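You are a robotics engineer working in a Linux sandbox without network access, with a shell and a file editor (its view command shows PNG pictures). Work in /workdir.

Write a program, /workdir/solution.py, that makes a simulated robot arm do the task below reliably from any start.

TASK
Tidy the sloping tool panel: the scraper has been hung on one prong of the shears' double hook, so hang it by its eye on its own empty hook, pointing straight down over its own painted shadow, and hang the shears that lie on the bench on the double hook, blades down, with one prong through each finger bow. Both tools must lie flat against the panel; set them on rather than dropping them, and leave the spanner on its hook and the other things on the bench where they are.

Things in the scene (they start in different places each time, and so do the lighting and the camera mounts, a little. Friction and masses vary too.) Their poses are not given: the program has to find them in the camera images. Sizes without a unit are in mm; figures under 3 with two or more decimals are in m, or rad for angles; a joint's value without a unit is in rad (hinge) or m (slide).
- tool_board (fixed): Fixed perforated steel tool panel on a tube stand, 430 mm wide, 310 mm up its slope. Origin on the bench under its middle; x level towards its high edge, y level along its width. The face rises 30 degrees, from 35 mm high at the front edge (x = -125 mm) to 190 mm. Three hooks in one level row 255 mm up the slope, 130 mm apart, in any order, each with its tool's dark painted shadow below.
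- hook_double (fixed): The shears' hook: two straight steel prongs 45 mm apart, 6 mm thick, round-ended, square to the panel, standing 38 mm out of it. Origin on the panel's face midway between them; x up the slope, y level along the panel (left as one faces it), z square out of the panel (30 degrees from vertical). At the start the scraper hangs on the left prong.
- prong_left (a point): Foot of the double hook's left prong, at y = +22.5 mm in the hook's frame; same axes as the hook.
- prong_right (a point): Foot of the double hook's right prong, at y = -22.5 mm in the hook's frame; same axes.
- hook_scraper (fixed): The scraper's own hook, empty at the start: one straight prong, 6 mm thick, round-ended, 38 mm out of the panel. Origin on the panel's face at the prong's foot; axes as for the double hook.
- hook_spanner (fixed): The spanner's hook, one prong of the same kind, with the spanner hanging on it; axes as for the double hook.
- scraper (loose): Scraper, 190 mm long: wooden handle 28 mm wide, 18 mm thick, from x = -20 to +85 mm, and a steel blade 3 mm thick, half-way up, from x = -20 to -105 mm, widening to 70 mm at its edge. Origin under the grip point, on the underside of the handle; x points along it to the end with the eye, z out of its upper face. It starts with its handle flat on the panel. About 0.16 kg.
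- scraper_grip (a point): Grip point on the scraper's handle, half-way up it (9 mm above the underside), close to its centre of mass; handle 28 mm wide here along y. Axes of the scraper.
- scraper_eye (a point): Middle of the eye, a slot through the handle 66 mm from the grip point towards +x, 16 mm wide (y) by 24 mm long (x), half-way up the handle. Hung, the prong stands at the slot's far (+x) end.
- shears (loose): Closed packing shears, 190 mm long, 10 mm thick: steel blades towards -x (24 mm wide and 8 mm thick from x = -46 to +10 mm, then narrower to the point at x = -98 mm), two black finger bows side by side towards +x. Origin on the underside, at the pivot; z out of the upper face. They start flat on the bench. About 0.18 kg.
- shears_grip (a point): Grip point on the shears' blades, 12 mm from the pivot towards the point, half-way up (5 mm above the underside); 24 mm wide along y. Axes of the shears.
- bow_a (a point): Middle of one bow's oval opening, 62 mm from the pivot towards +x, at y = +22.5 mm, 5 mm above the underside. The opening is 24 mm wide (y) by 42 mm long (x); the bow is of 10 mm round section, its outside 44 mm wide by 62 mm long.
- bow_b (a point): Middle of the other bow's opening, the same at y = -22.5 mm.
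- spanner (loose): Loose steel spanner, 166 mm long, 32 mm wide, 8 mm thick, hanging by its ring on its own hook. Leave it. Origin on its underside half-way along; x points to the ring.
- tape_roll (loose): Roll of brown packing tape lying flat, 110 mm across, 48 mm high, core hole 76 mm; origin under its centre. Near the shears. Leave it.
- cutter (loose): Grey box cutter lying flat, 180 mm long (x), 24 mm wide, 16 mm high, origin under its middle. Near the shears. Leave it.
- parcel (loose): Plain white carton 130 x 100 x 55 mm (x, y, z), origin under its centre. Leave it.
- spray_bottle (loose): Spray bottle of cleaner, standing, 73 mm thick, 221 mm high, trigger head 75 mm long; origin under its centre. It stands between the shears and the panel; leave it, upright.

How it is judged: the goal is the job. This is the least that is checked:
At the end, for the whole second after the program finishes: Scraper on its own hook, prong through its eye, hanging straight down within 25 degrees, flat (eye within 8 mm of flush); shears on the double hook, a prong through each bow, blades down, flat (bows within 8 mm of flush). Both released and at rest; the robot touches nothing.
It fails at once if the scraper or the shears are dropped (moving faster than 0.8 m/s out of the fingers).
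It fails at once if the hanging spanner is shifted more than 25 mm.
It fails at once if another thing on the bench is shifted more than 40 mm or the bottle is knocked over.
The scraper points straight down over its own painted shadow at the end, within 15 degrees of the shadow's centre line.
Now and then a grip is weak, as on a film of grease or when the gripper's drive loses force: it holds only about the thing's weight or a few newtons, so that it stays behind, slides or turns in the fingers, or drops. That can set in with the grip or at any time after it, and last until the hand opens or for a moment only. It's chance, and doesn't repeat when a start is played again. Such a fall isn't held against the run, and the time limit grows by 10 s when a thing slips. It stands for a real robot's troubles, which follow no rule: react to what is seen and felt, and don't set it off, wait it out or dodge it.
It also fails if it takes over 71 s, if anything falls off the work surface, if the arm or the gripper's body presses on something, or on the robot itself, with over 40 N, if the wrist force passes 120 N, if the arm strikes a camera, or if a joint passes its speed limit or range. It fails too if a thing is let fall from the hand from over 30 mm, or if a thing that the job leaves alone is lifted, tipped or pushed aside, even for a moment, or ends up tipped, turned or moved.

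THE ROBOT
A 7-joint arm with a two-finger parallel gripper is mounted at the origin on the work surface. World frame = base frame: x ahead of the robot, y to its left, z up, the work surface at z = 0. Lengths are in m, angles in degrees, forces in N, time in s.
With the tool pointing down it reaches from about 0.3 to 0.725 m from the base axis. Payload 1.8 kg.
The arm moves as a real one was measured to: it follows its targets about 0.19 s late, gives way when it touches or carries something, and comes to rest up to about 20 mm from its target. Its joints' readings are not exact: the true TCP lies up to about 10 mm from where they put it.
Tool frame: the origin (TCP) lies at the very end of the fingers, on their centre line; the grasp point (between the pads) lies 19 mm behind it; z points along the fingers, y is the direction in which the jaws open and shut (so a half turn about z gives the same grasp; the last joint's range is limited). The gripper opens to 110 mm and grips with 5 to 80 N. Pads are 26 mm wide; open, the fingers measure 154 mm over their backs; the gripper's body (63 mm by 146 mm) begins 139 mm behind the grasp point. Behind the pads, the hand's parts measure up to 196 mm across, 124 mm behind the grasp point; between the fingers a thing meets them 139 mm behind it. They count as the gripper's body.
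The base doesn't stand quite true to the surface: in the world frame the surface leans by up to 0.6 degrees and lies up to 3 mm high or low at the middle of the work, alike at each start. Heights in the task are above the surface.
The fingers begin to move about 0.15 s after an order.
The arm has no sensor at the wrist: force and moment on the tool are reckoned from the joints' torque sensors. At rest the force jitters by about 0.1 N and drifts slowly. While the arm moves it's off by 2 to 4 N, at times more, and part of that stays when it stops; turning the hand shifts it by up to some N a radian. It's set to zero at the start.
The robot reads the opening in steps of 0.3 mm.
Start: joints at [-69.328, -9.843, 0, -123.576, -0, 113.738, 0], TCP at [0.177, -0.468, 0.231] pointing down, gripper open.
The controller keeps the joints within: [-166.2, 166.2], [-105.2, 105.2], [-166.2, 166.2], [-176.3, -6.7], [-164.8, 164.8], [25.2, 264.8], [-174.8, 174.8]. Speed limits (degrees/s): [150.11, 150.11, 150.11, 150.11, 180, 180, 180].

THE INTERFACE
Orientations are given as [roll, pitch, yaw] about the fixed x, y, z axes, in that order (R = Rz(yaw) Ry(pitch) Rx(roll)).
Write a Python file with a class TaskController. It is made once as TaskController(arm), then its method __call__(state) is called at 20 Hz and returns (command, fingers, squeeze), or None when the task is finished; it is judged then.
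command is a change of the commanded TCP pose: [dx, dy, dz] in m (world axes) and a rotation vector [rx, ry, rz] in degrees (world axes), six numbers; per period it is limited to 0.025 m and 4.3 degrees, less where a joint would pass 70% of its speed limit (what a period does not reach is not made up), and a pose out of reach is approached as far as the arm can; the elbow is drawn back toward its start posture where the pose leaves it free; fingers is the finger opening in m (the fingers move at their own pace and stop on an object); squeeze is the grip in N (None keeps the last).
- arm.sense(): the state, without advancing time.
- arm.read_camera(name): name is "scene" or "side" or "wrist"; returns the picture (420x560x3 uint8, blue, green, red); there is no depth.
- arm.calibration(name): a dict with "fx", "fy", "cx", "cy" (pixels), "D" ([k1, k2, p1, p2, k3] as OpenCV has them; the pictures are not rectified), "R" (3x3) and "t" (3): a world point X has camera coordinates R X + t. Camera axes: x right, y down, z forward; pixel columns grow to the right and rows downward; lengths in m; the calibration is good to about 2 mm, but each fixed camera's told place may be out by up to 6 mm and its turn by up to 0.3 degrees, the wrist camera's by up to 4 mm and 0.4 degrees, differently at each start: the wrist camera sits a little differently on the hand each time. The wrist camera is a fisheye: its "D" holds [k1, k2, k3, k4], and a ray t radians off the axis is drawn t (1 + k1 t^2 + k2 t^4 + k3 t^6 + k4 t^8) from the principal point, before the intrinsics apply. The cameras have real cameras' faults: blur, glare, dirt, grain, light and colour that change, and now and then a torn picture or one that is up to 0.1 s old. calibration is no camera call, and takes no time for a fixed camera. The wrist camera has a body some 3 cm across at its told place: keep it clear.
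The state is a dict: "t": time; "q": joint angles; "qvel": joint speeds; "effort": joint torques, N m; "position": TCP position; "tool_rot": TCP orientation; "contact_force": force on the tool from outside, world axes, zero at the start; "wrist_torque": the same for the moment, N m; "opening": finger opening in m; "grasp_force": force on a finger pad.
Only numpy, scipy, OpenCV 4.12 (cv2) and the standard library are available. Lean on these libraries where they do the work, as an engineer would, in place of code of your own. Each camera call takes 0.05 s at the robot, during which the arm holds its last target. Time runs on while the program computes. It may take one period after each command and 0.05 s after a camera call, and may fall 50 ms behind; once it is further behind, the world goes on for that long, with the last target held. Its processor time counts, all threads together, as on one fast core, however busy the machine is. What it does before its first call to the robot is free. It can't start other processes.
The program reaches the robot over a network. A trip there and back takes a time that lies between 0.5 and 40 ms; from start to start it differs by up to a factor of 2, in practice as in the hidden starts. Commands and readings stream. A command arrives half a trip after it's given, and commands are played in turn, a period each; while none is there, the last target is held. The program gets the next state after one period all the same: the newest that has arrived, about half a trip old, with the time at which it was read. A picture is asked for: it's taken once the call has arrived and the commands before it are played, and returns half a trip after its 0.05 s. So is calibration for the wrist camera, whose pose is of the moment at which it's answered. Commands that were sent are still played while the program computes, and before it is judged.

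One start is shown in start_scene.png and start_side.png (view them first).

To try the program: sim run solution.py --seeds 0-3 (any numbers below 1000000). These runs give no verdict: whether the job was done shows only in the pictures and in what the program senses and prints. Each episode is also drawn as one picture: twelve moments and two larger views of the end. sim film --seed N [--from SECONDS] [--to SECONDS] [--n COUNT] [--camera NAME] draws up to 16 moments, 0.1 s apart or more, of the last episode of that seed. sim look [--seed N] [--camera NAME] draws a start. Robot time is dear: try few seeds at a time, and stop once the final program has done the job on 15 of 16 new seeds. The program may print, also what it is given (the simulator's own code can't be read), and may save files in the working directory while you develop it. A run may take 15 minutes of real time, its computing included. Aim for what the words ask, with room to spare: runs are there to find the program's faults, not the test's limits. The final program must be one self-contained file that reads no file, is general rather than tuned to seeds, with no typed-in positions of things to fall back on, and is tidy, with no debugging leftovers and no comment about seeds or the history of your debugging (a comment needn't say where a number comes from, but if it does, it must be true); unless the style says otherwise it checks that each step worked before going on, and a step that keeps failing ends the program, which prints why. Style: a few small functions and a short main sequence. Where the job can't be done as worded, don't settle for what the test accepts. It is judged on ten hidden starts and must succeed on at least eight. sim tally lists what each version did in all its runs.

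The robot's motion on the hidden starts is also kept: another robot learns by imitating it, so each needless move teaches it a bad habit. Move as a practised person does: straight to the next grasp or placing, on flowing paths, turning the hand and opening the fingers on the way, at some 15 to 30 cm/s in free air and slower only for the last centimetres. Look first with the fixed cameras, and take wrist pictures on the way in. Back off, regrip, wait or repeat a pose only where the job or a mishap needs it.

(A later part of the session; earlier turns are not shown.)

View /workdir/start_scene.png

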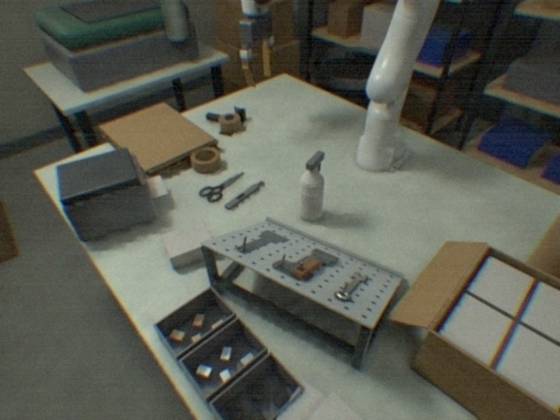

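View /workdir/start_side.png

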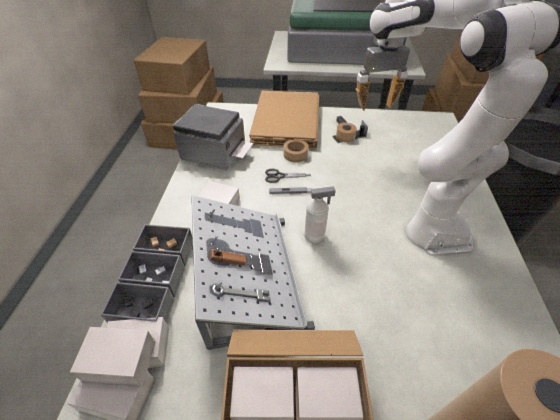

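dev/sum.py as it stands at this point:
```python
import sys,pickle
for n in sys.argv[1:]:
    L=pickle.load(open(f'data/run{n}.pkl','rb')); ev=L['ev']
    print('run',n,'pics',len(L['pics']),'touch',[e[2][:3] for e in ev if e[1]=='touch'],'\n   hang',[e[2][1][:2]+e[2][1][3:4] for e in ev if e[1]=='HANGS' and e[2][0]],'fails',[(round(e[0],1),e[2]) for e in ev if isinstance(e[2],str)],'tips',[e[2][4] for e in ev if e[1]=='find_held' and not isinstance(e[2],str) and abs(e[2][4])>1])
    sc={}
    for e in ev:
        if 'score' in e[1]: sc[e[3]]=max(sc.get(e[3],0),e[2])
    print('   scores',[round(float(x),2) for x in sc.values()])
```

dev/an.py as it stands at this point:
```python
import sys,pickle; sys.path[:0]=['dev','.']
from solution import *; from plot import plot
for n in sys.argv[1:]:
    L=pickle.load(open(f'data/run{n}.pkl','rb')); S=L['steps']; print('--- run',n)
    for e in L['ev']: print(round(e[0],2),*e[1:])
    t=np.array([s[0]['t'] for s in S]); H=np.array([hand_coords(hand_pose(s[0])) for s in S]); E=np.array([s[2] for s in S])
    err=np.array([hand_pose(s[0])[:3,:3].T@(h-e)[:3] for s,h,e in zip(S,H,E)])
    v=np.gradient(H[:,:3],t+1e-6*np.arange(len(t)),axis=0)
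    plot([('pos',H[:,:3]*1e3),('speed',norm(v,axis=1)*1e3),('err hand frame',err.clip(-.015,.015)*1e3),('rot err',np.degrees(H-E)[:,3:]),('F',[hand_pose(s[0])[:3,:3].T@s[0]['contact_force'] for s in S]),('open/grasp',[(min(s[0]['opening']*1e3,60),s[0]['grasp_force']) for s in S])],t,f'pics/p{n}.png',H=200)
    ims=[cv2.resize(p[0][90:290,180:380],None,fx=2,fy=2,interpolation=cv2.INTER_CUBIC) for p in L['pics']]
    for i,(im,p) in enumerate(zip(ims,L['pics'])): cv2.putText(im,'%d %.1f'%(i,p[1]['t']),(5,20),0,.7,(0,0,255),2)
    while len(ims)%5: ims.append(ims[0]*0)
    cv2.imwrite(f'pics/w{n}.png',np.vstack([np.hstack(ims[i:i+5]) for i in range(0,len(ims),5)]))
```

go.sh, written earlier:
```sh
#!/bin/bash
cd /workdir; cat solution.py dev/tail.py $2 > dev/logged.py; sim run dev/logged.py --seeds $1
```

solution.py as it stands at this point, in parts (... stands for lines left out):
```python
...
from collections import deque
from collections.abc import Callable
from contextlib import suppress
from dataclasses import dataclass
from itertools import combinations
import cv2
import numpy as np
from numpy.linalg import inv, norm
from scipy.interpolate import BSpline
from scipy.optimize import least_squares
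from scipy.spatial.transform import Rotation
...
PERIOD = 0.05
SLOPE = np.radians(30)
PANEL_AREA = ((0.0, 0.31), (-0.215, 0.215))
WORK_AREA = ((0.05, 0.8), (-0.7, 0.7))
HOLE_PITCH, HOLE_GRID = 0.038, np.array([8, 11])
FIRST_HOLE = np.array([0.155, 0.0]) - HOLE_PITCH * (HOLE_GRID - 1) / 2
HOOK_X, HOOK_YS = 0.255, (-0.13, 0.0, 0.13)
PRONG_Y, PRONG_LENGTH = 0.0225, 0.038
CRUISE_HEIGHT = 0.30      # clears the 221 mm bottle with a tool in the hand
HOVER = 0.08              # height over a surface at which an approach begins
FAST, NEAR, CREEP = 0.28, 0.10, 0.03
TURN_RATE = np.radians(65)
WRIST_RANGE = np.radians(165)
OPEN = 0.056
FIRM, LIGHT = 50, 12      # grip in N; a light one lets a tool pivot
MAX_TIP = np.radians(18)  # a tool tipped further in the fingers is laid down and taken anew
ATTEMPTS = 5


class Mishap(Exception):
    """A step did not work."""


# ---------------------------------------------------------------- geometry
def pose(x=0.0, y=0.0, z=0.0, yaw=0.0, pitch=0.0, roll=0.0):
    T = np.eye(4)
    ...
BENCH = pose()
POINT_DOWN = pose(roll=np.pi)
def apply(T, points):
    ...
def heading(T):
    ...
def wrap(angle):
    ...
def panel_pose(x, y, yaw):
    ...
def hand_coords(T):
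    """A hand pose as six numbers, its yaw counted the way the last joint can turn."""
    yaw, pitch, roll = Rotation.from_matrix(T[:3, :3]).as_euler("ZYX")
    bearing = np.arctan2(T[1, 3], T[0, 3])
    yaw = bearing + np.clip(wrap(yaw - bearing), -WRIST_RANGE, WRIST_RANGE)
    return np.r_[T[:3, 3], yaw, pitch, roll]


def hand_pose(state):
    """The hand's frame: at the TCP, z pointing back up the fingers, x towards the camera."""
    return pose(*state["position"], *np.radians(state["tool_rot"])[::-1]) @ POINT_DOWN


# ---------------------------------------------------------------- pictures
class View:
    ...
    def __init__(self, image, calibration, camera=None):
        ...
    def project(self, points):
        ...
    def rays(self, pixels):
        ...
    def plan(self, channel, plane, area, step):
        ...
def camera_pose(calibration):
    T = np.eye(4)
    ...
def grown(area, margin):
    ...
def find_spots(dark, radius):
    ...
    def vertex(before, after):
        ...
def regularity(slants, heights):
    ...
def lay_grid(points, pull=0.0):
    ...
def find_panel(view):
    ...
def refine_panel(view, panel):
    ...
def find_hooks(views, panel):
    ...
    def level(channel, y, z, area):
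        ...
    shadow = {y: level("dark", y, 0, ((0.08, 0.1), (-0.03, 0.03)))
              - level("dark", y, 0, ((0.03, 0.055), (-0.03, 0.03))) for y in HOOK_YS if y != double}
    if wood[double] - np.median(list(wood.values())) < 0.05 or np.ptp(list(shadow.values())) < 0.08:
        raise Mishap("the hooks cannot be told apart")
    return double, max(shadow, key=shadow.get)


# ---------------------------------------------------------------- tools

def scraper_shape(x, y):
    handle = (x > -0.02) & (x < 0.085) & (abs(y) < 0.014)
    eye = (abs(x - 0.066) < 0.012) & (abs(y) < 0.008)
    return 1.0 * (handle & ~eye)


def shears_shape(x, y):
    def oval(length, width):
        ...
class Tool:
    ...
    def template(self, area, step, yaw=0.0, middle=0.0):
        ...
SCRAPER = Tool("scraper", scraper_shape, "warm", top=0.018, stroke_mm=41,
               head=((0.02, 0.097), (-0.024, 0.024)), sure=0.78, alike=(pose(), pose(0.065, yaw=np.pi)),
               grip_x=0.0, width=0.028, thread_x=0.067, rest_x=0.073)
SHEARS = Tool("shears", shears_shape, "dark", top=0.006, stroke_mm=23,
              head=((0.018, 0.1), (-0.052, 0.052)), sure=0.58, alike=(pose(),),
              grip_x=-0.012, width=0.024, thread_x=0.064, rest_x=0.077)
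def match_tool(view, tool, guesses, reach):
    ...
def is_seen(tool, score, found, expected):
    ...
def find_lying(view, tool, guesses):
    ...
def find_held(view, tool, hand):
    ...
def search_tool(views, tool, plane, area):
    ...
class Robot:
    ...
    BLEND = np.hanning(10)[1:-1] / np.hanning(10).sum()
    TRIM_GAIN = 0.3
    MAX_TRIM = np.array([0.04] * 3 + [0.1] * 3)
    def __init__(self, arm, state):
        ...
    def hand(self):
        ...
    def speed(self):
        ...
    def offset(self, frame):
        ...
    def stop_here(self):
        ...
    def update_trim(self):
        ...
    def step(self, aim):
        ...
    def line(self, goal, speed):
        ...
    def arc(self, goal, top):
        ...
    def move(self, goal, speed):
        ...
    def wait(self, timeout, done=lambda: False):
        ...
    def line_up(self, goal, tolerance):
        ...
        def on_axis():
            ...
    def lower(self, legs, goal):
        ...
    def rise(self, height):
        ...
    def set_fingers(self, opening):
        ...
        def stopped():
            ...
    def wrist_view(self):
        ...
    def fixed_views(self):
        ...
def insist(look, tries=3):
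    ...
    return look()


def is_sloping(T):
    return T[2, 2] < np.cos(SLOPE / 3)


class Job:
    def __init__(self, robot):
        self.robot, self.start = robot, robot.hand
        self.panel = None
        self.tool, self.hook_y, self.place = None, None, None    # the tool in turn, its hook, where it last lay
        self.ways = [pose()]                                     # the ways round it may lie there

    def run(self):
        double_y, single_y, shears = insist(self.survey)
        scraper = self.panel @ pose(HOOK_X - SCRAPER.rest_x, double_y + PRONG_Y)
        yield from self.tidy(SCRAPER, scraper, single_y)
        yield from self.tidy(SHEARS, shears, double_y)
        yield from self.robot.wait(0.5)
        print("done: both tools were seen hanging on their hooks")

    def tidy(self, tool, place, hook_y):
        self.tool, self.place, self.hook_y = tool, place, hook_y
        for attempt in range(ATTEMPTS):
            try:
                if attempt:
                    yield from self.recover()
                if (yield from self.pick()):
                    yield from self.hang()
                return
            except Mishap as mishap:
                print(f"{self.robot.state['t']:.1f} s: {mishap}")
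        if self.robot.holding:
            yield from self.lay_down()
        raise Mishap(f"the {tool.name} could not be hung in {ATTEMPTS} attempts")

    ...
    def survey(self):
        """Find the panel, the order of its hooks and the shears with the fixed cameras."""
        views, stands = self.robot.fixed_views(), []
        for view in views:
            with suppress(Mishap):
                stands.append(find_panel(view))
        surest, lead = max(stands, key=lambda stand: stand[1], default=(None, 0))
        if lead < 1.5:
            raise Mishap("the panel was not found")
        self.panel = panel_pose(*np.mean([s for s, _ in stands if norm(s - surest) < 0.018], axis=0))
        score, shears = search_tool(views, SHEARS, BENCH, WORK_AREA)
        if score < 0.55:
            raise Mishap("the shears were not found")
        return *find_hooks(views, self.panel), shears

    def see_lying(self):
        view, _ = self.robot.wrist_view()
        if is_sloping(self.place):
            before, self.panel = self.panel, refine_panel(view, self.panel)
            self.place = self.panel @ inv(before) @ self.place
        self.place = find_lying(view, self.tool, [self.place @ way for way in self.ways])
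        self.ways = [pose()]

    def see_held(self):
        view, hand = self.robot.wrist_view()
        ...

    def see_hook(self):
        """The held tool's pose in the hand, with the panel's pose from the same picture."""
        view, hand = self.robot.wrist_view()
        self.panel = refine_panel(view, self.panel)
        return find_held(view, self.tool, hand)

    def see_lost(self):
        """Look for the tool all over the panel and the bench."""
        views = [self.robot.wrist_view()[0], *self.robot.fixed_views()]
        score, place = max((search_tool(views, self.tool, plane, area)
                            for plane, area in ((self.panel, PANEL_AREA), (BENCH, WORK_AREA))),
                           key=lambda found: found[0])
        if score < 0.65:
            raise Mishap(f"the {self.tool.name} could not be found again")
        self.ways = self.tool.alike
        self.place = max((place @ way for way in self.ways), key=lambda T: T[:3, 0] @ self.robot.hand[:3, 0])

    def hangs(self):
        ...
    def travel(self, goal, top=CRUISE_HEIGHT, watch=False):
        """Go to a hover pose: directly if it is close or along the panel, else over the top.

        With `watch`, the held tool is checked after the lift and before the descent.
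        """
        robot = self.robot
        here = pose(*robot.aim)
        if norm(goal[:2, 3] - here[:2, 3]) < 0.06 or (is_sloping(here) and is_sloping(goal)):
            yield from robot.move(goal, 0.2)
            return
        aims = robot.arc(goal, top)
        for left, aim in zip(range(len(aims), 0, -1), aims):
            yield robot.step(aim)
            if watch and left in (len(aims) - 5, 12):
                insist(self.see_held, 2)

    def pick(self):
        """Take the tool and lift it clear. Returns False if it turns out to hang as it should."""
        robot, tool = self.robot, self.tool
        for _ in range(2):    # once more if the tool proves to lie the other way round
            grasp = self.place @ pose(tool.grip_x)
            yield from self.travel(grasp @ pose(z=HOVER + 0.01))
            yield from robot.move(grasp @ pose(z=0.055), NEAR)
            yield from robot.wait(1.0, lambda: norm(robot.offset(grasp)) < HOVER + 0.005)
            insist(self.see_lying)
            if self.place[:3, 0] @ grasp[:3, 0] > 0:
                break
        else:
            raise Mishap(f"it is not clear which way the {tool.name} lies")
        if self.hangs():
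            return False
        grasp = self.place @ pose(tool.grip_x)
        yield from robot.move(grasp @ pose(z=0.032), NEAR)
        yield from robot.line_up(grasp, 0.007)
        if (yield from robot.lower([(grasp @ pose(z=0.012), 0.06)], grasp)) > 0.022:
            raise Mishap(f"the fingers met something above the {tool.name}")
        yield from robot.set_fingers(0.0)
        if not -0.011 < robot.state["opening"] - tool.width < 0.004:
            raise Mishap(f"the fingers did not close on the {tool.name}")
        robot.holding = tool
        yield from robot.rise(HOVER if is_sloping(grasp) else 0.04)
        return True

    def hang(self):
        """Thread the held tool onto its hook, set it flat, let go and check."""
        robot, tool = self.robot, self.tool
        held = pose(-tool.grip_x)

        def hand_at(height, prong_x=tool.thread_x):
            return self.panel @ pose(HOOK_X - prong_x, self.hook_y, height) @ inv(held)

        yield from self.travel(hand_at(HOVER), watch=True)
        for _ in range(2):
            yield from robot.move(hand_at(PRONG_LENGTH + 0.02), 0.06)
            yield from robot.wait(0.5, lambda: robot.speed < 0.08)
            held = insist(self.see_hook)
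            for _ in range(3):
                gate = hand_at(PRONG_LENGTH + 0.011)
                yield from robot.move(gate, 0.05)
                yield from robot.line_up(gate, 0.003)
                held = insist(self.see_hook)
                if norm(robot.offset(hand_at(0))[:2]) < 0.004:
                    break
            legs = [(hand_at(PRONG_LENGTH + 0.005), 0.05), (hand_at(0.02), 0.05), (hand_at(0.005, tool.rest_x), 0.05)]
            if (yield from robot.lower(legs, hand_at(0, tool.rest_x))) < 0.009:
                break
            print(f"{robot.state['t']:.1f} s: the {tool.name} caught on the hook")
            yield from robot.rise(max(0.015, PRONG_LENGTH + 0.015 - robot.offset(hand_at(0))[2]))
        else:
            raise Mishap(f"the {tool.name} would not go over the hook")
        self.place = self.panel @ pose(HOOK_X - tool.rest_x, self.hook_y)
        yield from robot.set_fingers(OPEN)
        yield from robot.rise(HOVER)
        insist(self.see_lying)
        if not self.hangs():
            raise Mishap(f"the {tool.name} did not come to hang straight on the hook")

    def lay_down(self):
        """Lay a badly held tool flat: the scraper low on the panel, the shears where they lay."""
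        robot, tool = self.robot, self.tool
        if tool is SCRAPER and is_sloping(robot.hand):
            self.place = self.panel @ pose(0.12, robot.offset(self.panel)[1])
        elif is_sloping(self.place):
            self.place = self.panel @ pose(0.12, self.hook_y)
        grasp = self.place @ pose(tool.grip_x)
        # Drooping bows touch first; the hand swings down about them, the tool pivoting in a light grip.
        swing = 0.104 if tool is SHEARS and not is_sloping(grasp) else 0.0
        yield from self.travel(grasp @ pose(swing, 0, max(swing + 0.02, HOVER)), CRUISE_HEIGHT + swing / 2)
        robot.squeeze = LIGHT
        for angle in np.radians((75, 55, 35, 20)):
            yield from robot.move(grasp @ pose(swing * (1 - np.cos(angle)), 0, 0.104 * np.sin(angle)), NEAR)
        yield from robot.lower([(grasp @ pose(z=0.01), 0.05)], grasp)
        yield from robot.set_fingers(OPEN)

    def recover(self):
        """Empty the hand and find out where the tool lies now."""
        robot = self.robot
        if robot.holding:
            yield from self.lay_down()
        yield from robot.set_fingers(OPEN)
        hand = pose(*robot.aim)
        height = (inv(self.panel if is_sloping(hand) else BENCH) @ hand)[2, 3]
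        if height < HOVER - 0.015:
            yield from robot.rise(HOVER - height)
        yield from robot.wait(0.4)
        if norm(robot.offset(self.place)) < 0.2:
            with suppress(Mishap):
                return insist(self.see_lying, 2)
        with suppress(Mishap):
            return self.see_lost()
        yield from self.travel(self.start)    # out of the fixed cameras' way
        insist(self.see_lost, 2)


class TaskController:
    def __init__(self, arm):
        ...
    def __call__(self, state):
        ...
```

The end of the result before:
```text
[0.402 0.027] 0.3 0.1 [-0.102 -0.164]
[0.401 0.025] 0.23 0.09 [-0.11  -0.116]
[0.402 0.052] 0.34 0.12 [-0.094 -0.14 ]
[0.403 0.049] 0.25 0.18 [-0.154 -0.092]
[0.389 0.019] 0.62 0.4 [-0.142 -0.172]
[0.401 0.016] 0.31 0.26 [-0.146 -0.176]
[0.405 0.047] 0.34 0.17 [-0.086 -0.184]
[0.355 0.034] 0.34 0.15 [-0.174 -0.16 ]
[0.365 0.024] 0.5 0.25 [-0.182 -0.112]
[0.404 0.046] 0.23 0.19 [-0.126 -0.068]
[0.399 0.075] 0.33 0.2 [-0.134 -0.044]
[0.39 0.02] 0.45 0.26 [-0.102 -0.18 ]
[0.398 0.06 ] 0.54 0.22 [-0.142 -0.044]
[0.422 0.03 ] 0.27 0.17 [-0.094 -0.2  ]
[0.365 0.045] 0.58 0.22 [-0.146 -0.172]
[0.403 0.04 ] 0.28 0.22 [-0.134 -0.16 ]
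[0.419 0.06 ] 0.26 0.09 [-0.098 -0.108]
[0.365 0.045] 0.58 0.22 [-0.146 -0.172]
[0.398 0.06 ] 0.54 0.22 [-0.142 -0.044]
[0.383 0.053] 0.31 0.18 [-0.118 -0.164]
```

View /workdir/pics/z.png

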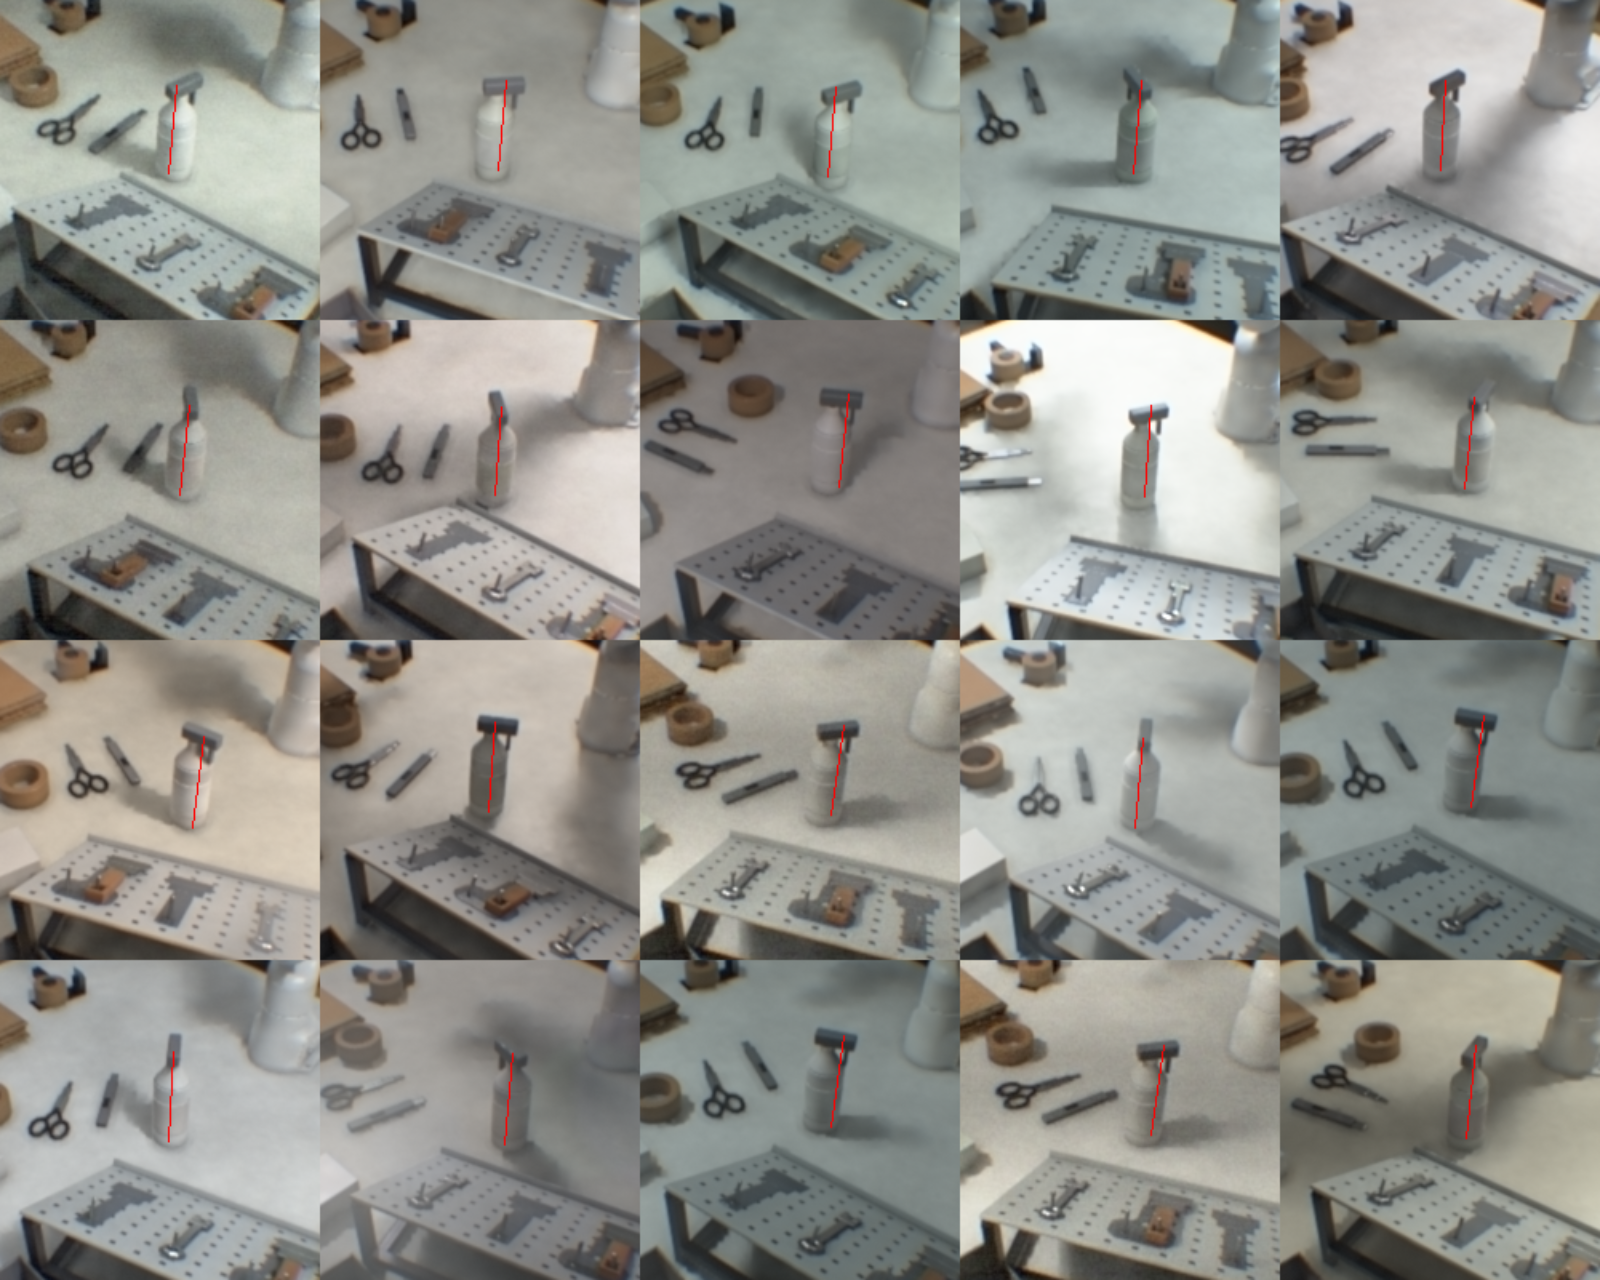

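```bash
cd /workdir; python3 - <<'E'
s=open('solution.py').read()
def rep(a,b):
    global s
    assert s.count(a)==1,(a,s.count(a)); s=s.replace(a,b)
rep('''ATTEMPTS = 5
''','''ATTEMPTS = 6
HAND_BOXES = np.array([   # fingers, body and camera in the hand's frame: low and high corners
    [(-0.015, -0.055, 0.0), (0.015, 0.055, 0.143)],
    [(-0.032, -0.098, 0.143), (0.032, 0.098, 0.3)],
    [(0.032, -0.03, 0.2), (0.095, 0.03, 0.3)]])
''')
rep('''def hand_pose(state):''','''def leaned(T, towards, angle):
    """The pose with its z axis tilted by `angle` towards a level direction."""
    axis = np.array([-towards[1], towards[0], 0]) / norm(towards[:2])
    T = T.copy()
    T[:3, :3] = Rotation.from_rotvec(axis * angle).as_matrix() @ T[:3, :3]
    return T


def clears(hand, bottle):
    """Whether the hand keeps off the bottle standing at (x, y)."""
    axis = apply(inv(hand), [(*bottle, z) for z in np.linspace(0, 0.195, 14)])[:, None]
    return norm(axis - np.clip(axis, HAND_BOXES[:, 0], HAND_BOXES[:, 1]), axis=2).min() > 0.048


def hand_pose(state):''')
rep('''

# ---------------------------------------------------------------- tools''','''

def find_bottle(views, panel):
    """The bottle's (x, y), by its head: dark in both views at its height, in front of the panel."""
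    level, area, step = pose(*panel[:2, 3], 0.205, heading(panel)), ((-0.25, -0.06), (-0.28, 0.28)), 0.004
    plans = [v.plan("dark", level, grown(area, 10 * step), step) for v in views]
    blobs = [cv2.GaussianBlur(cv2.morphologyEx(p, cv2.MORPH_TOPHAT, np.ones((21, 21))), (0, 0), 4) for p in plans]
    cell = cv2.minMaxLoc(np.min(blobs, axis=0)[10:-10, 10:-10])[3]
    return apply(level, (*(np.array(area)[:, 0] + step * np.array(cell)), 0))[:2]


# ---------------------------------------------------------------- tools''')
a=s.index("class Job:"); b=s.index("    def run(self)")
s=s[:a]+'''class Job:
    def __init__(self, robot):
        self.robot, self.start = robot, robot.hand
        self.panel, self.bottle = None, None
        self.tool, self.hook_y = None, None    # the tool in turn and its hook
        self.home, self.place = None, None     # where it lay at first, and where it was last seen lying
        self.ways = [pose()]                   # the ways round it may lie there
        self.awkward = False                   # it cannot be taken squarely there

'''+s[b:]
rep("self.tool, self.place, self.hook_y = tool, place, hook_y","self.tool, self.hook_y, self.home, self.place = tool, hook_y, None, place")
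rep('''        score, shears = search_tool(views, SHEARS''','''        self.bottle = find_bottle(views, self.panel)
        score, shears = search_tool(views, SHEARS''')
rep("the order of its hooks and the shears with","the order of its hooks, the bottle and the shears with")
rep('''        self.ways = [pose()]

''','''        self.ways = [pose()]
        if self.home is None:
            self.home = self.place

''')
a=s.index("    def see_lost"); b=s.index("    def hangs")
s=s[:a]+'''    def see_lost(self, near):
        """Look for the tool on the panel, and on the bench around the point `near`."""
        views = [self.robot.wrist_view()[0], *self.robot.fixed_views()]
        score, place = search_tool(views, self.tool, self.panel, grown(PANEL_AREA, 0.02))
        bench_score, bench_place = search_tool(views, self.tool, BENCH, [(c - 0.33, c + 0.33) for c in near[:2]])
        x, y, _ = apply(inv(pose(*self.panel[:2, 3], 0, heading(self.panel))) @ bench_place, (0.02, 0, 0))
        under_panel = -0.03 < x < 0.27 and abs(y) < PANEL_AREA[1][1]
        if bench_score > score and not under_panel:
            score, place = bench_score, bench_place
        if score < 0.55:
            raise Mishap(f"the {self.tool.name} could not be found again")
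        self.awkward = is_sloping(place) and apply(inv(self.panel) @ place, (0.03, 0, 0))[0] < 0.075
        if self.awkward:    # it rides on the lip of the panel's low edge
            place = leaned(place @ pose(z=0.006), self.panel[:3, 0], SLOPE / 2)
        self.ways = self.tool.alike
        self.place = max((place @ way for way in self.ways), key=lambda T: T[:3, 0] @ self.robot.hand[:3, 0])

    def grasp(self):
        """The hand's pose to take the tool where it lies, leaning away from the bottle if it must."""
        square = self.place @ pose(self.tool.grip_x)
        for lean in np.radians((0, 8, 16, 24)):
            grasp = leaned(square, square[:2, 3] - self.bottle, lean)
            if clears(grasp, self.bottle):
                self.awkward |= lean > 0
                return grasp
        raise Mishap(f"the {self.tool.name} cannot be reached without touching the bottle")

'''+s[b:]
rep('''        if norm(goal[:2, 3] - here[:2, 3]) < 0.06 or (is_sloping(here) and is_sloping(goal)):''','''        close = norm(goal[:2, 3] - here[:2, 3]) < 0.06 and goal[:3, 0] @ here[:3, 0] > 0.8
        if close or (is_sloping(here) and is_sloping(goal) and not self.awkward):''')
rep('''            grasp = self.place @ pose(tool.grip_x)
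            yield from self.travel''','''            grasp = self.grasp()
            yield from self.travel''')
rep('''            return False
        grasp = self.place @ pose(tool.grip_x)
''','''            return False
        grasp = self.grasp()
''')
rep('''        yield from robot.rise(HOVER if is_sloping(grasp) else 0.04)
''','''        yield from robot.rise(HOVER if is_sloping(self.place) else 0.04)
        if self.awkward:
            raise Mishap(f"the {tool.name} had to be taken askew and must be laid down first")
''')
a=s.index('''        if tool is SCRAPER and is_sloping'''); b=s.index("        robot.squeeze = LIGHT")
s=s[:a]+'''        self.place = self.panel @ pose(0.135, self.hook_y) if tool is SCRAPER else self.home
        grasp = self.place @ pose(tool.grip_x)
        # Drooping bows touch first; the hand swings down about them, the tool pivoting in a light grip.
        swing = 0.104 if tool is SHEARS else 0.0
        yield from self.travel(grasp @ pose(swing, 0, max(swing + 0.02, HOVER)), CRUISE_HEIGHT + swing / 2)
        self.awkward = False
'''+s[b:]
rep("the scraper low on the panel, the shears where they lay","the scraper below its hook, the shears where they first lay")
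a=s.index("        yield from robot.set_fingers(OPEN)\n        hand = pose"); b=s.index("class TaskController")
s=s[:a]+'''        else:
            yield from robot.set_fingers(OPEN)
        hand = pose(*robot.aim)
        height = (inv(self.panel if is_sloping(hand) or self.awkward else BENCH) @ hand)[2, 3]
        if height < HOVER - 0.015:
            yield from robot.rise(HOVER - height)
        yield from robot.wait(0.4)
        if norm(robot.offset(self.place)) < 0.2 and not self.awkward:
            with suppress(Mishap):
                return insist(self.see_lying, 2)
        with suppress(Mishap):
            return self.see_lost(hand[:3, 3])
        yield from self.travel(self.start)    # out of the fixed cameras' way
        insist(lambda: self.see_lost(hand[:3, 3]), 2)


'''+s[b:]
rep("yield from robot.wait(0.4)\n        if norm","yield from robot.wait(0.7)    # for the tool to come to rest\n        if norm")
open('solution.py','w').write(s)
E
cat > dev/tam_scr.py <<'E'
_S={}
def tamper(c,st,r):
    h=c.robot.holding
    if h is SCRAPER and 'on' not in _S:
        _S.setdefault('t',st['t'])
        if st['t']-_S['t']>1.3: _S['on']=st['t']; print('TAMPER',h.name,st['t'],st['position'])
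    if 'on' in _S and st['t']-_S['on']<.25: return r[0],.036,r[2]
    return r
E
dev/go.sh 17-20 dev/tam_scr.py | grep -v drawn
```

```text
seed 17: ran (43.61 s, 0.23 s of it while the program computed)
  peaks (forces smoothed over 0.04 s; joint_speed as a share of its limit): {'wrist_N': 12.58, 'joint_speed': 0.33}
  printed:
    TAMPER scraper 7.375 [0.60243289 0.19570675 0.20579642]
    7.9 s: the scraper slipped from the fingers
    15.3 s: the scraper had to be taken askew and must be laid down first
    done: both tools were seen hanging on their hooks
    log 22
seed 18: ran (45.94 s, 0.27 s of it while the program computed)
  peaks (forces smoothed over 0.04 s; joint_speed as a share of its limit): {'wrist_N': 12.05, 'joint_speed': 0.45}
  printed:
    TAMPER scraper 8.4333 [0.53678116 0.36072374 0.19940018]
    8.9 s: the scraper slipped from the fingers
    16.3 s: the scraper had to be taken askew and must be laid down first
    done: both tools were seen hanging on their hooks
    log 21
seed 19: ran (35.82 s, 0.25 s of it while the program computed)
  peaks (forces smoothed over 0.04 s; joint_speed as a share of its limit): {'wrist_N': 21.48, 'joint_speed': 0.57}
  printed:
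    TAMPER scraper 7.7167 [0.51849221 0.30265356 0.20199452]
    8.3 s: the scraper turned in the fingers
    8.3 s: the scraper slipped from the fingers
    done: both tools were seen hanging on their hooks
    log 20
seed 20: ran (43.78 s, 0.26 s of it while the program computed)
  peaks (forces smoothed over 0.04 s; joint_speed as a share of its limit): {'wrist_N': 12.48, 'joint_speed': 0.35}
  printed:
    TAMPER scraper 7.675 [0.57836921 0.20958754 0.200167  ]
    8.2 s: the scraper slipped from the fingers
    15.5 s: the scraper had to be taken askew and must be laid down first
    done: both tools were seen hanging on their hooks
    log 23
4 run
```

```bash
cd /workdir; python3 dev/sum.py 20 21 22 23; python3 dev/an.py 21 22 >/dev/null; ls -t pics | grep film | head -4; sim film --seed 17 --from 8 --to 25 --n 16 --camera scene
```

View /workdir/pics/w22.png

```text
run 20 pics 17 touch [[-0.6, 0.3, -1.1], [1.8, 1.5, -1.2], [0.7, 0.4, -1.3], [-0.3, -1.3, 0.4], [2.3, -0.2, 0.1]] 
   hang [[-1.4, 1.2, 0.9], [-3.1, 2.3, -1.9]] fails [(8.2, 'FAIL the scraper turned in the fingers'), (8.2, 'FAIL the scraper turned in the fingers'), (8.3, 'FAIL the scraper turned in the fingers'), (9.9, 'FAIL no scraper where expected'), (9.9, 'FAIL no scraper where expected')] tips []
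   scores [0.99, 0.37, 0.54, 0.53, 0.68, 0.68, 0.99, 0.96, 0.97, 0.98, 0.93, 0.88, 0.89, 0.72, 0.74, 0.8]
run 21 pics 16 touch [[-0.9, -0.5, -3.6], [0.4, -0.5, -18.7], [2.1, -0.6, -2.4], [1.3, -2.8, -3.5], [2.6, -1.3, -2.8], [1.5, 1.4, 0.3], [0.3, 0.1, -2.7]] 
   hang [[-1.7, -1.1, 1.6], [-1.4, 0.2, -0.1]] fails [(10.5, 'FAIL no scraper where expected'), (10.6, 'FAIL no scraper where expected')] tips []
   scores [0.98, 0.55, 0.57, 0.97, 0.98, 0.99, 0.98, 0.98, 0.98, 0.85, 0.8, 0.91, 0.75, 0.73, 0.66]
run 22 pics 16 touch [[0.8, 0.2, -3.6], [0.1, 0.7, -16.2], [1.8, -0.4, -3.4], [1.0, -0.1, -3.9], [0.6, 0.3, -2.8], [1.5, -0.7, -0.1], [2.2, -0.0, -3.2]] 
   hang [[-1.4, -1.2, 0.7], [-3.7, -3.1, 0.6]] fails [(9.4, 'FAIL no scraper where expected'), (9.5, 'FAIL no scraper where expected')] tips []
   scores [0.99, 0.34, 0.34, 0.99, 0.99, 0.99, 0.98, 0.99, 0.99, 0.88, 0.78, 0.83, 0.79, 0.78, 0.81]
run 23 pics 17 touch [[-0.7, -0.4, -2.9], [0.2, 0.7, -18.9], [1.5, -0.5, -0.9], [1.3, 0.4, -3.3], [0.8, 0.1, -2.9], [0.8, 0.6, -0.2], [-0.3, -0.1, -3.2]] 
   hang [[-1.6, -0.8, 0.4], [-1.4, -1.1, 0.3]] fails [(9.8, 'FAIL no scraper where expected'), (9.9, 'FAIL no scraper where expected')] tips []
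   scores [0.99, 0.68, 0.38, 0.52, 0.96, 0.98, 0.99, 0.99, 0.99, 0.99, 0.88, 0.81, 0.94, 0.83, 0.8, 0.67]
film_44_20.png
film_44_19.png
film_44_18.png
film_44_17.png
picture: /workdir/pics/part_4_17.png
```

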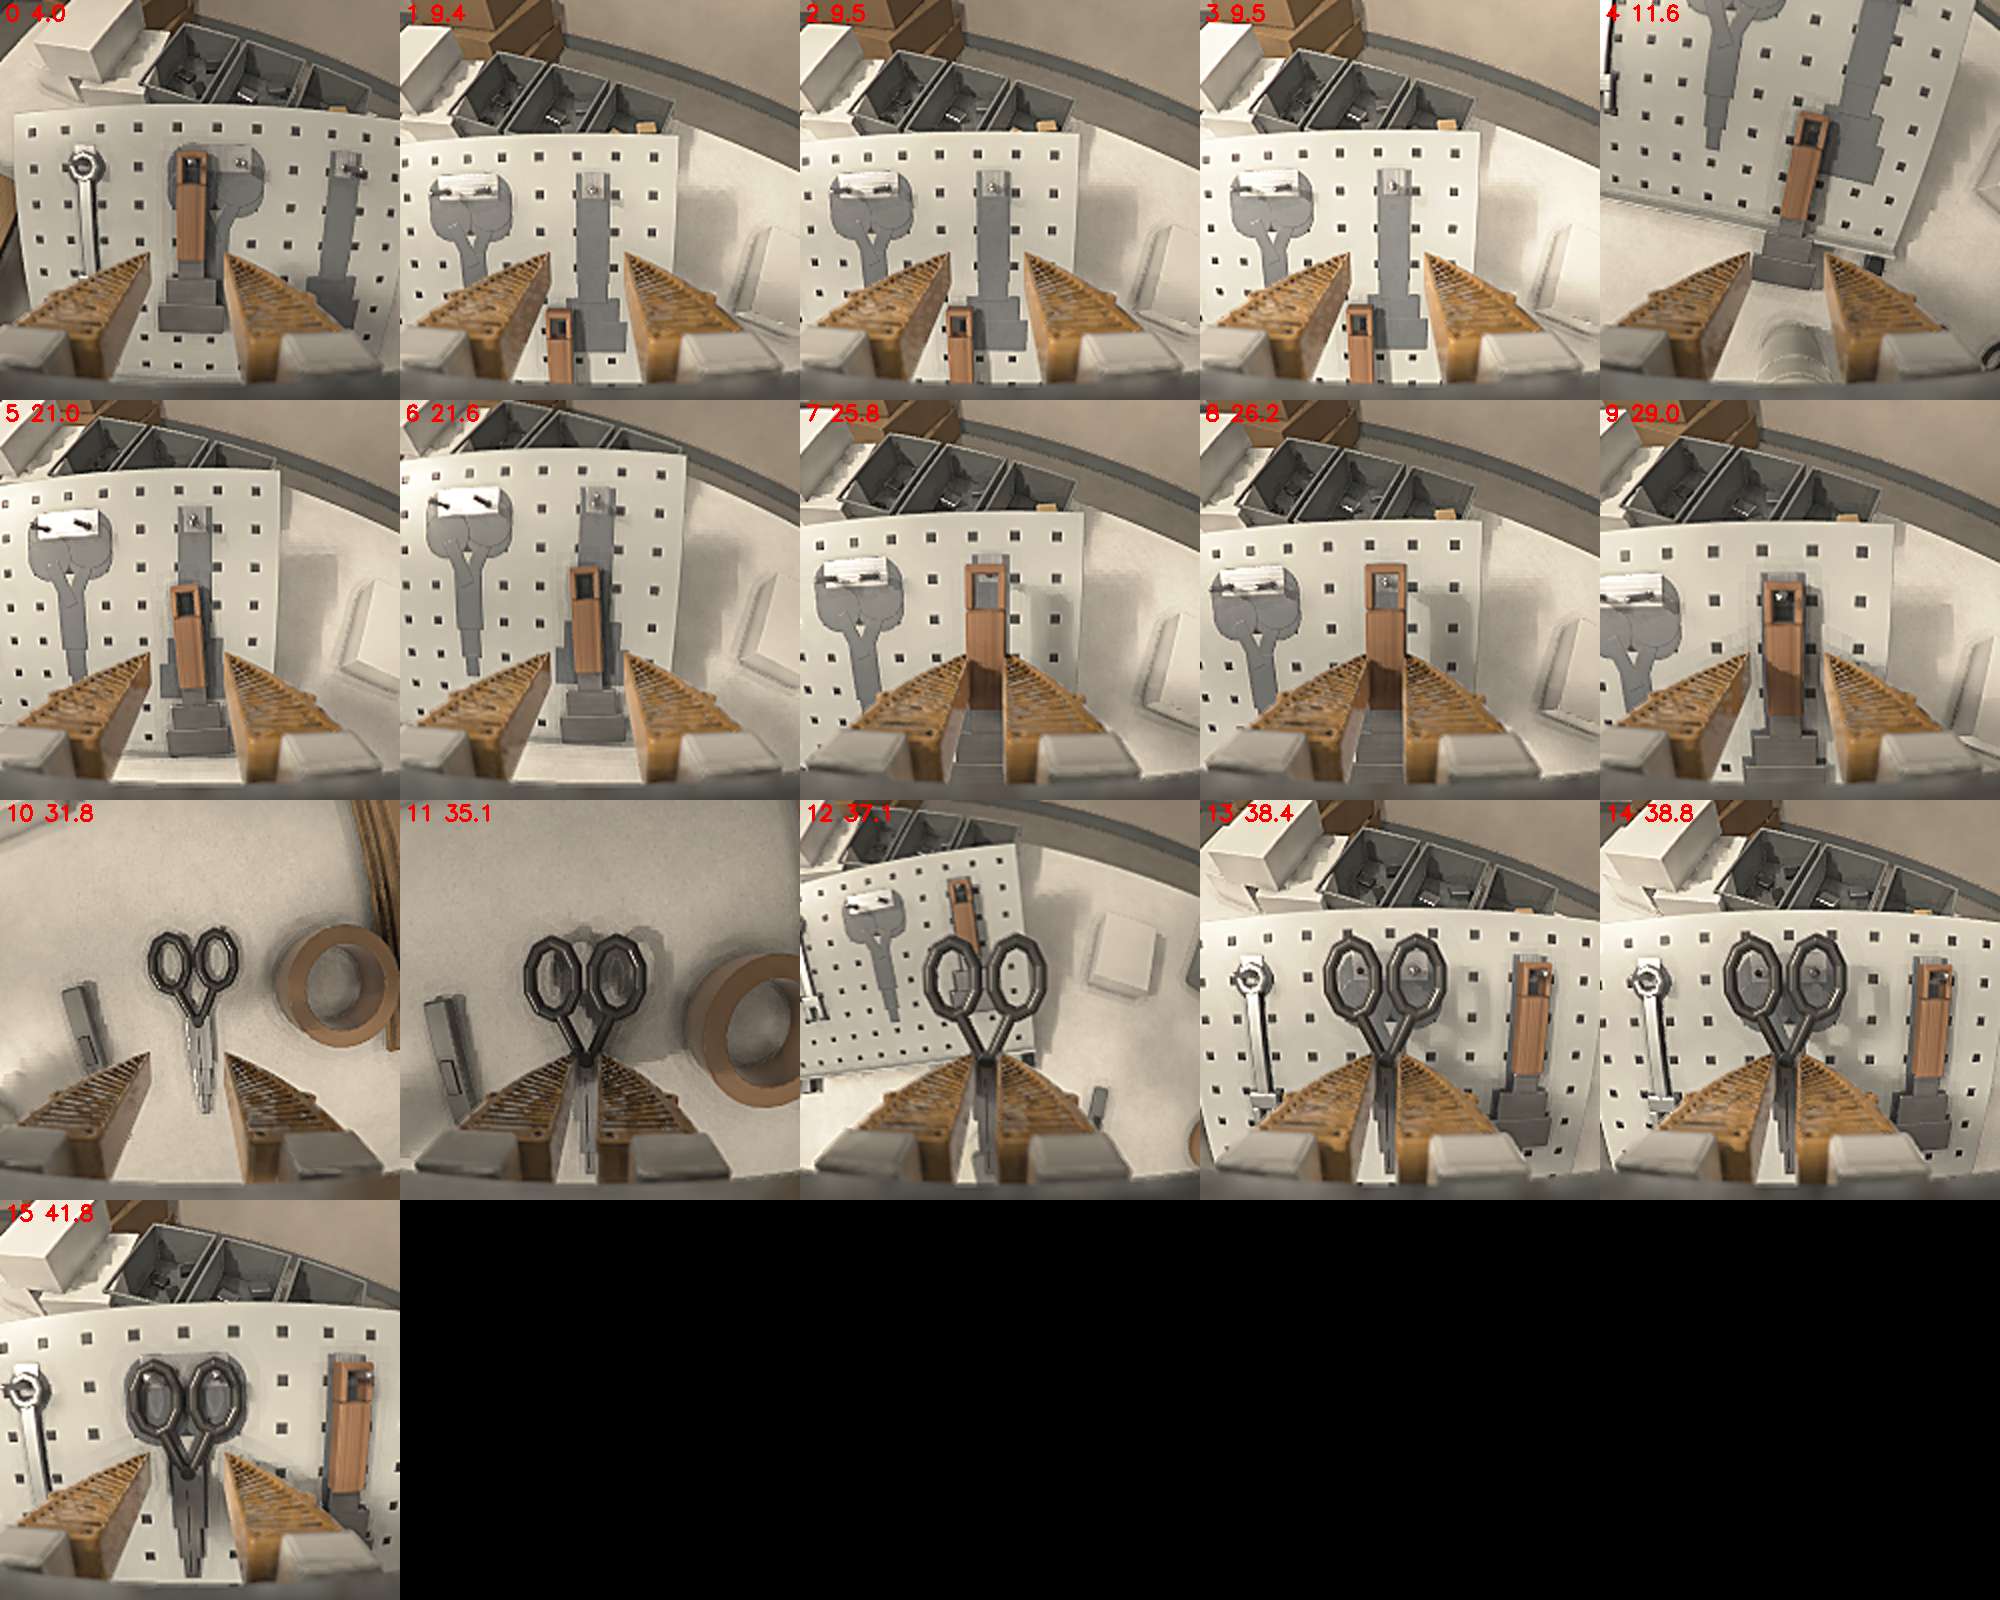

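```bash
cd /workdir; cat > dev/tam_sh.py <<'E'
_S={}
def tamper(c,st,r):
    h=c.robot.holding
    if h is SHEARS and 'on' not in _S:
        _S.setdefault('t',st['t'])
        if WHEN(st): _S['on']=st['t']; print('TAMPER',h.name,st['t'],st['position'])
    if 'on' in _S and st['t']-_S['on']<DUR and h: return r[0],OP,r[2]
    return r
E
(cat dev/tam_sh.py; echo "WHEN=lambda st: st['position'][2]>.12; DUR=.5; OP=.023") > dev/tamA.py
(cat dev/tam_sh.py; echo "WHEN=lambda st: st['position'][1]>-.07; DUR=.25; OP=.036") > dev/tamB.py
dev/go.sh 21-22 dev/tamA.py | grep -v drawn; dev/go.sh 23-25 dev/tamB.py | grep -v drawn; python3 dev/sum.py $(seq 24 28)
```

```text
seed 21: ran (28.4 s, 0.23 s of it while the program computed)
  peaks (forces smoothed over 0.04 s; joint_speed as a share of its limit): {'wrist_N': 13.39, 'joint_speed': 0.43}
  printed:
    TAMPER shears 19.6417 [ 0.50216921 -0.27063867  0.13137244]
    done: both tools were seen hanging on their hooks
    log 24
seed 22: ran (28.07 s, 0.3 s of it while the program computed)
  peaks (forces smoothed over 0.04 s; joint_speed as a share of its limit): {'wrist_N': 12.52, 'joint_speed': 0.35}
  printed:
    TAMPER shears 19.2083 [ 0.4736071  -0.25483712  0.13028163]
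    done: both tools were seen hanging on their hooks
    log 25
2 run
seed 23: ran (45.25 s, 1.54 s of it while the program computed)
  peaks (forces smoothed over 0.04 s; joint_speed as a share of its limit): {'wrist_N': 12.53, 'joint_speed': 0.43}
  printed:
    TAMPER shears 20.75 [ 0.45864223 -0.0654131   0.30340966]
    21.2 s: the shears slipped from the fingers
    24.6 s: no shears where expected
    30.3 s: the shears could not be found again
    36.2 s: no shears where expected
    42.0 s: the shears could not be found again
    43.6 s: the shears could not be found again
    giving up: the shears could not be hung in 6 attempts
    log 28
seed 24: ran (45.74 s, 0.28 s of it while the program computed)
  peaks (forces smoothed over 0.04 s; joint_speed as a share of its limit): {'wrist_N': 28.8, 'joint_speed': 0.4}
  printed:
    TAMPER shears 18.8833 [ 0.49473587 -0.05760049  0.30183279]
    19.4 s: the shears turned in the fingers
    19.4 s: the shears slipped from the fingers
    25.7 s: the shears had to be taken askew and must be laid down first
    done: both tools were seen hanging on their hooks
    log 27
seed 25: ran (34.35 s, 0.28 s of it while the program computed)
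  peaks (forces smoothed over 0.04 s; joint_speed as a share of its limit): {'wrist_N': 17.93, 'joint_speed': 0.35}
  printed:
    TAMPER shears 18.9917 [ 0.4676827  -0.06290606  0.30171608]
    19.4 s: the shears turned in the fingers
    19.5 s: the shears slipped from the fingers
    done: both tools were seen hanging on their hooks
    log 26
3 run
run 24 pics 10 touch [[0.3, 0.9, -2.0], [2.2, -1.4, -1.2], [1.4, 0.5, 0.4], [0.3, 0.1, -0.8]] 
   hang [[-1.6, -2.7, 0.0], [-4.9, 0.9, -0.3]] fails [] tips []
   scores [0.99, 0.99, 0.99, 0.99, 0.87, 0.8, 0.86, 0.82, 0.81, 0.75]
run 25 pics 10 touch [[0.3, 0.4, -0.0], [1.9, -1.1, 1.4], [1.3, 0.5, 0.4], [3.2, 0.1, 1.7]] 
   hang [[-1.7, -3.6, 0.0], [-3.7, 0.8, -0.3]] fails [] tips []
   scores [0.99, 0.99, 0.99, 0.98, 0.84, 0.75, 0.91, 0.79, 0.77, 0.66]
run 26 pics 15 touch [[0.8, 0.4, -1.2], [0.9, 0.2, -0.1], [1.0, -0.5, 0.7], [0.0, 1.2, 1.3], [2.6, 1.3, -0.7]] 
   hang [[-1.2, -1.1, -0.7], [-4.6, 2.8, -1.0]] fails [(19.4, 'FAIL the shears turned in the fingers'), (19.4, 'FAIL the shears turned in the fingers')] tips []
   scores [0.99, 0.99, 0.99, 0.99, 0.9, 0.74, 0.3, 0.26, 0.92, 0.76, 0.88, 0.81, 0.85, 0.78]
run 27 pics 17 touch [[0.6, 0.3, 0.5], [0.7, -0.4, 1.1], [0.6, 0.7, 0.4], [-3.5, 0.6, 3.7], [0.1, 0.1, 2.5], [1.3, -0.2, -0.3], [3.3, -0.4, 0.3]] 
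   hang [[-1.6, -1.4, 0.7], [-5.6, -2.4, 0.9]] fails [(19.3, 'FAIL the shears turned in the fingers'), (19.4, 'FAIL the shears turned in the fingers')] tips []
   scores [0.99, 0.98, 0.99, 0.98, 0.91, 0.82, 0.3, 0.3, 0.84, 0.9, 0.9, 0.84, 0.86, 0.88, 0.86, 0.75]
run 28 pics 28 touch [[0.4, 0.8, -4.2], [1.6, -0.5, -3.5], [-0.1, -2.6, 0.5]] 
   hang [[-1.3, -1.8, 0.2]] fails [(24.5, 'FAIL no shears where expected'), (24.5, 'FAIL no shears where expected'), (24.6, 'FAIL no shears where expected'), (26.0, 'FAIL no shears where expected'), (26.1, 'FAIL no shears where expected'), (36.1, 'FAIL no shears where expected'), (36.1, 'FAIL no shears where expected'), (36.2, 'FAIL no shears where expected'), (37.7, 'FAIL no shears where expected'), (37.7, 'FAIL no shears where expected')] tips []
   scores [0.99, 0.99, 0.99, 0.99, 0.89, 0.75, 0.29, 0.29, 0.28, 0.27, 0.29, 0.26, 0.21, 0.24, 0.23, 0.23]
```

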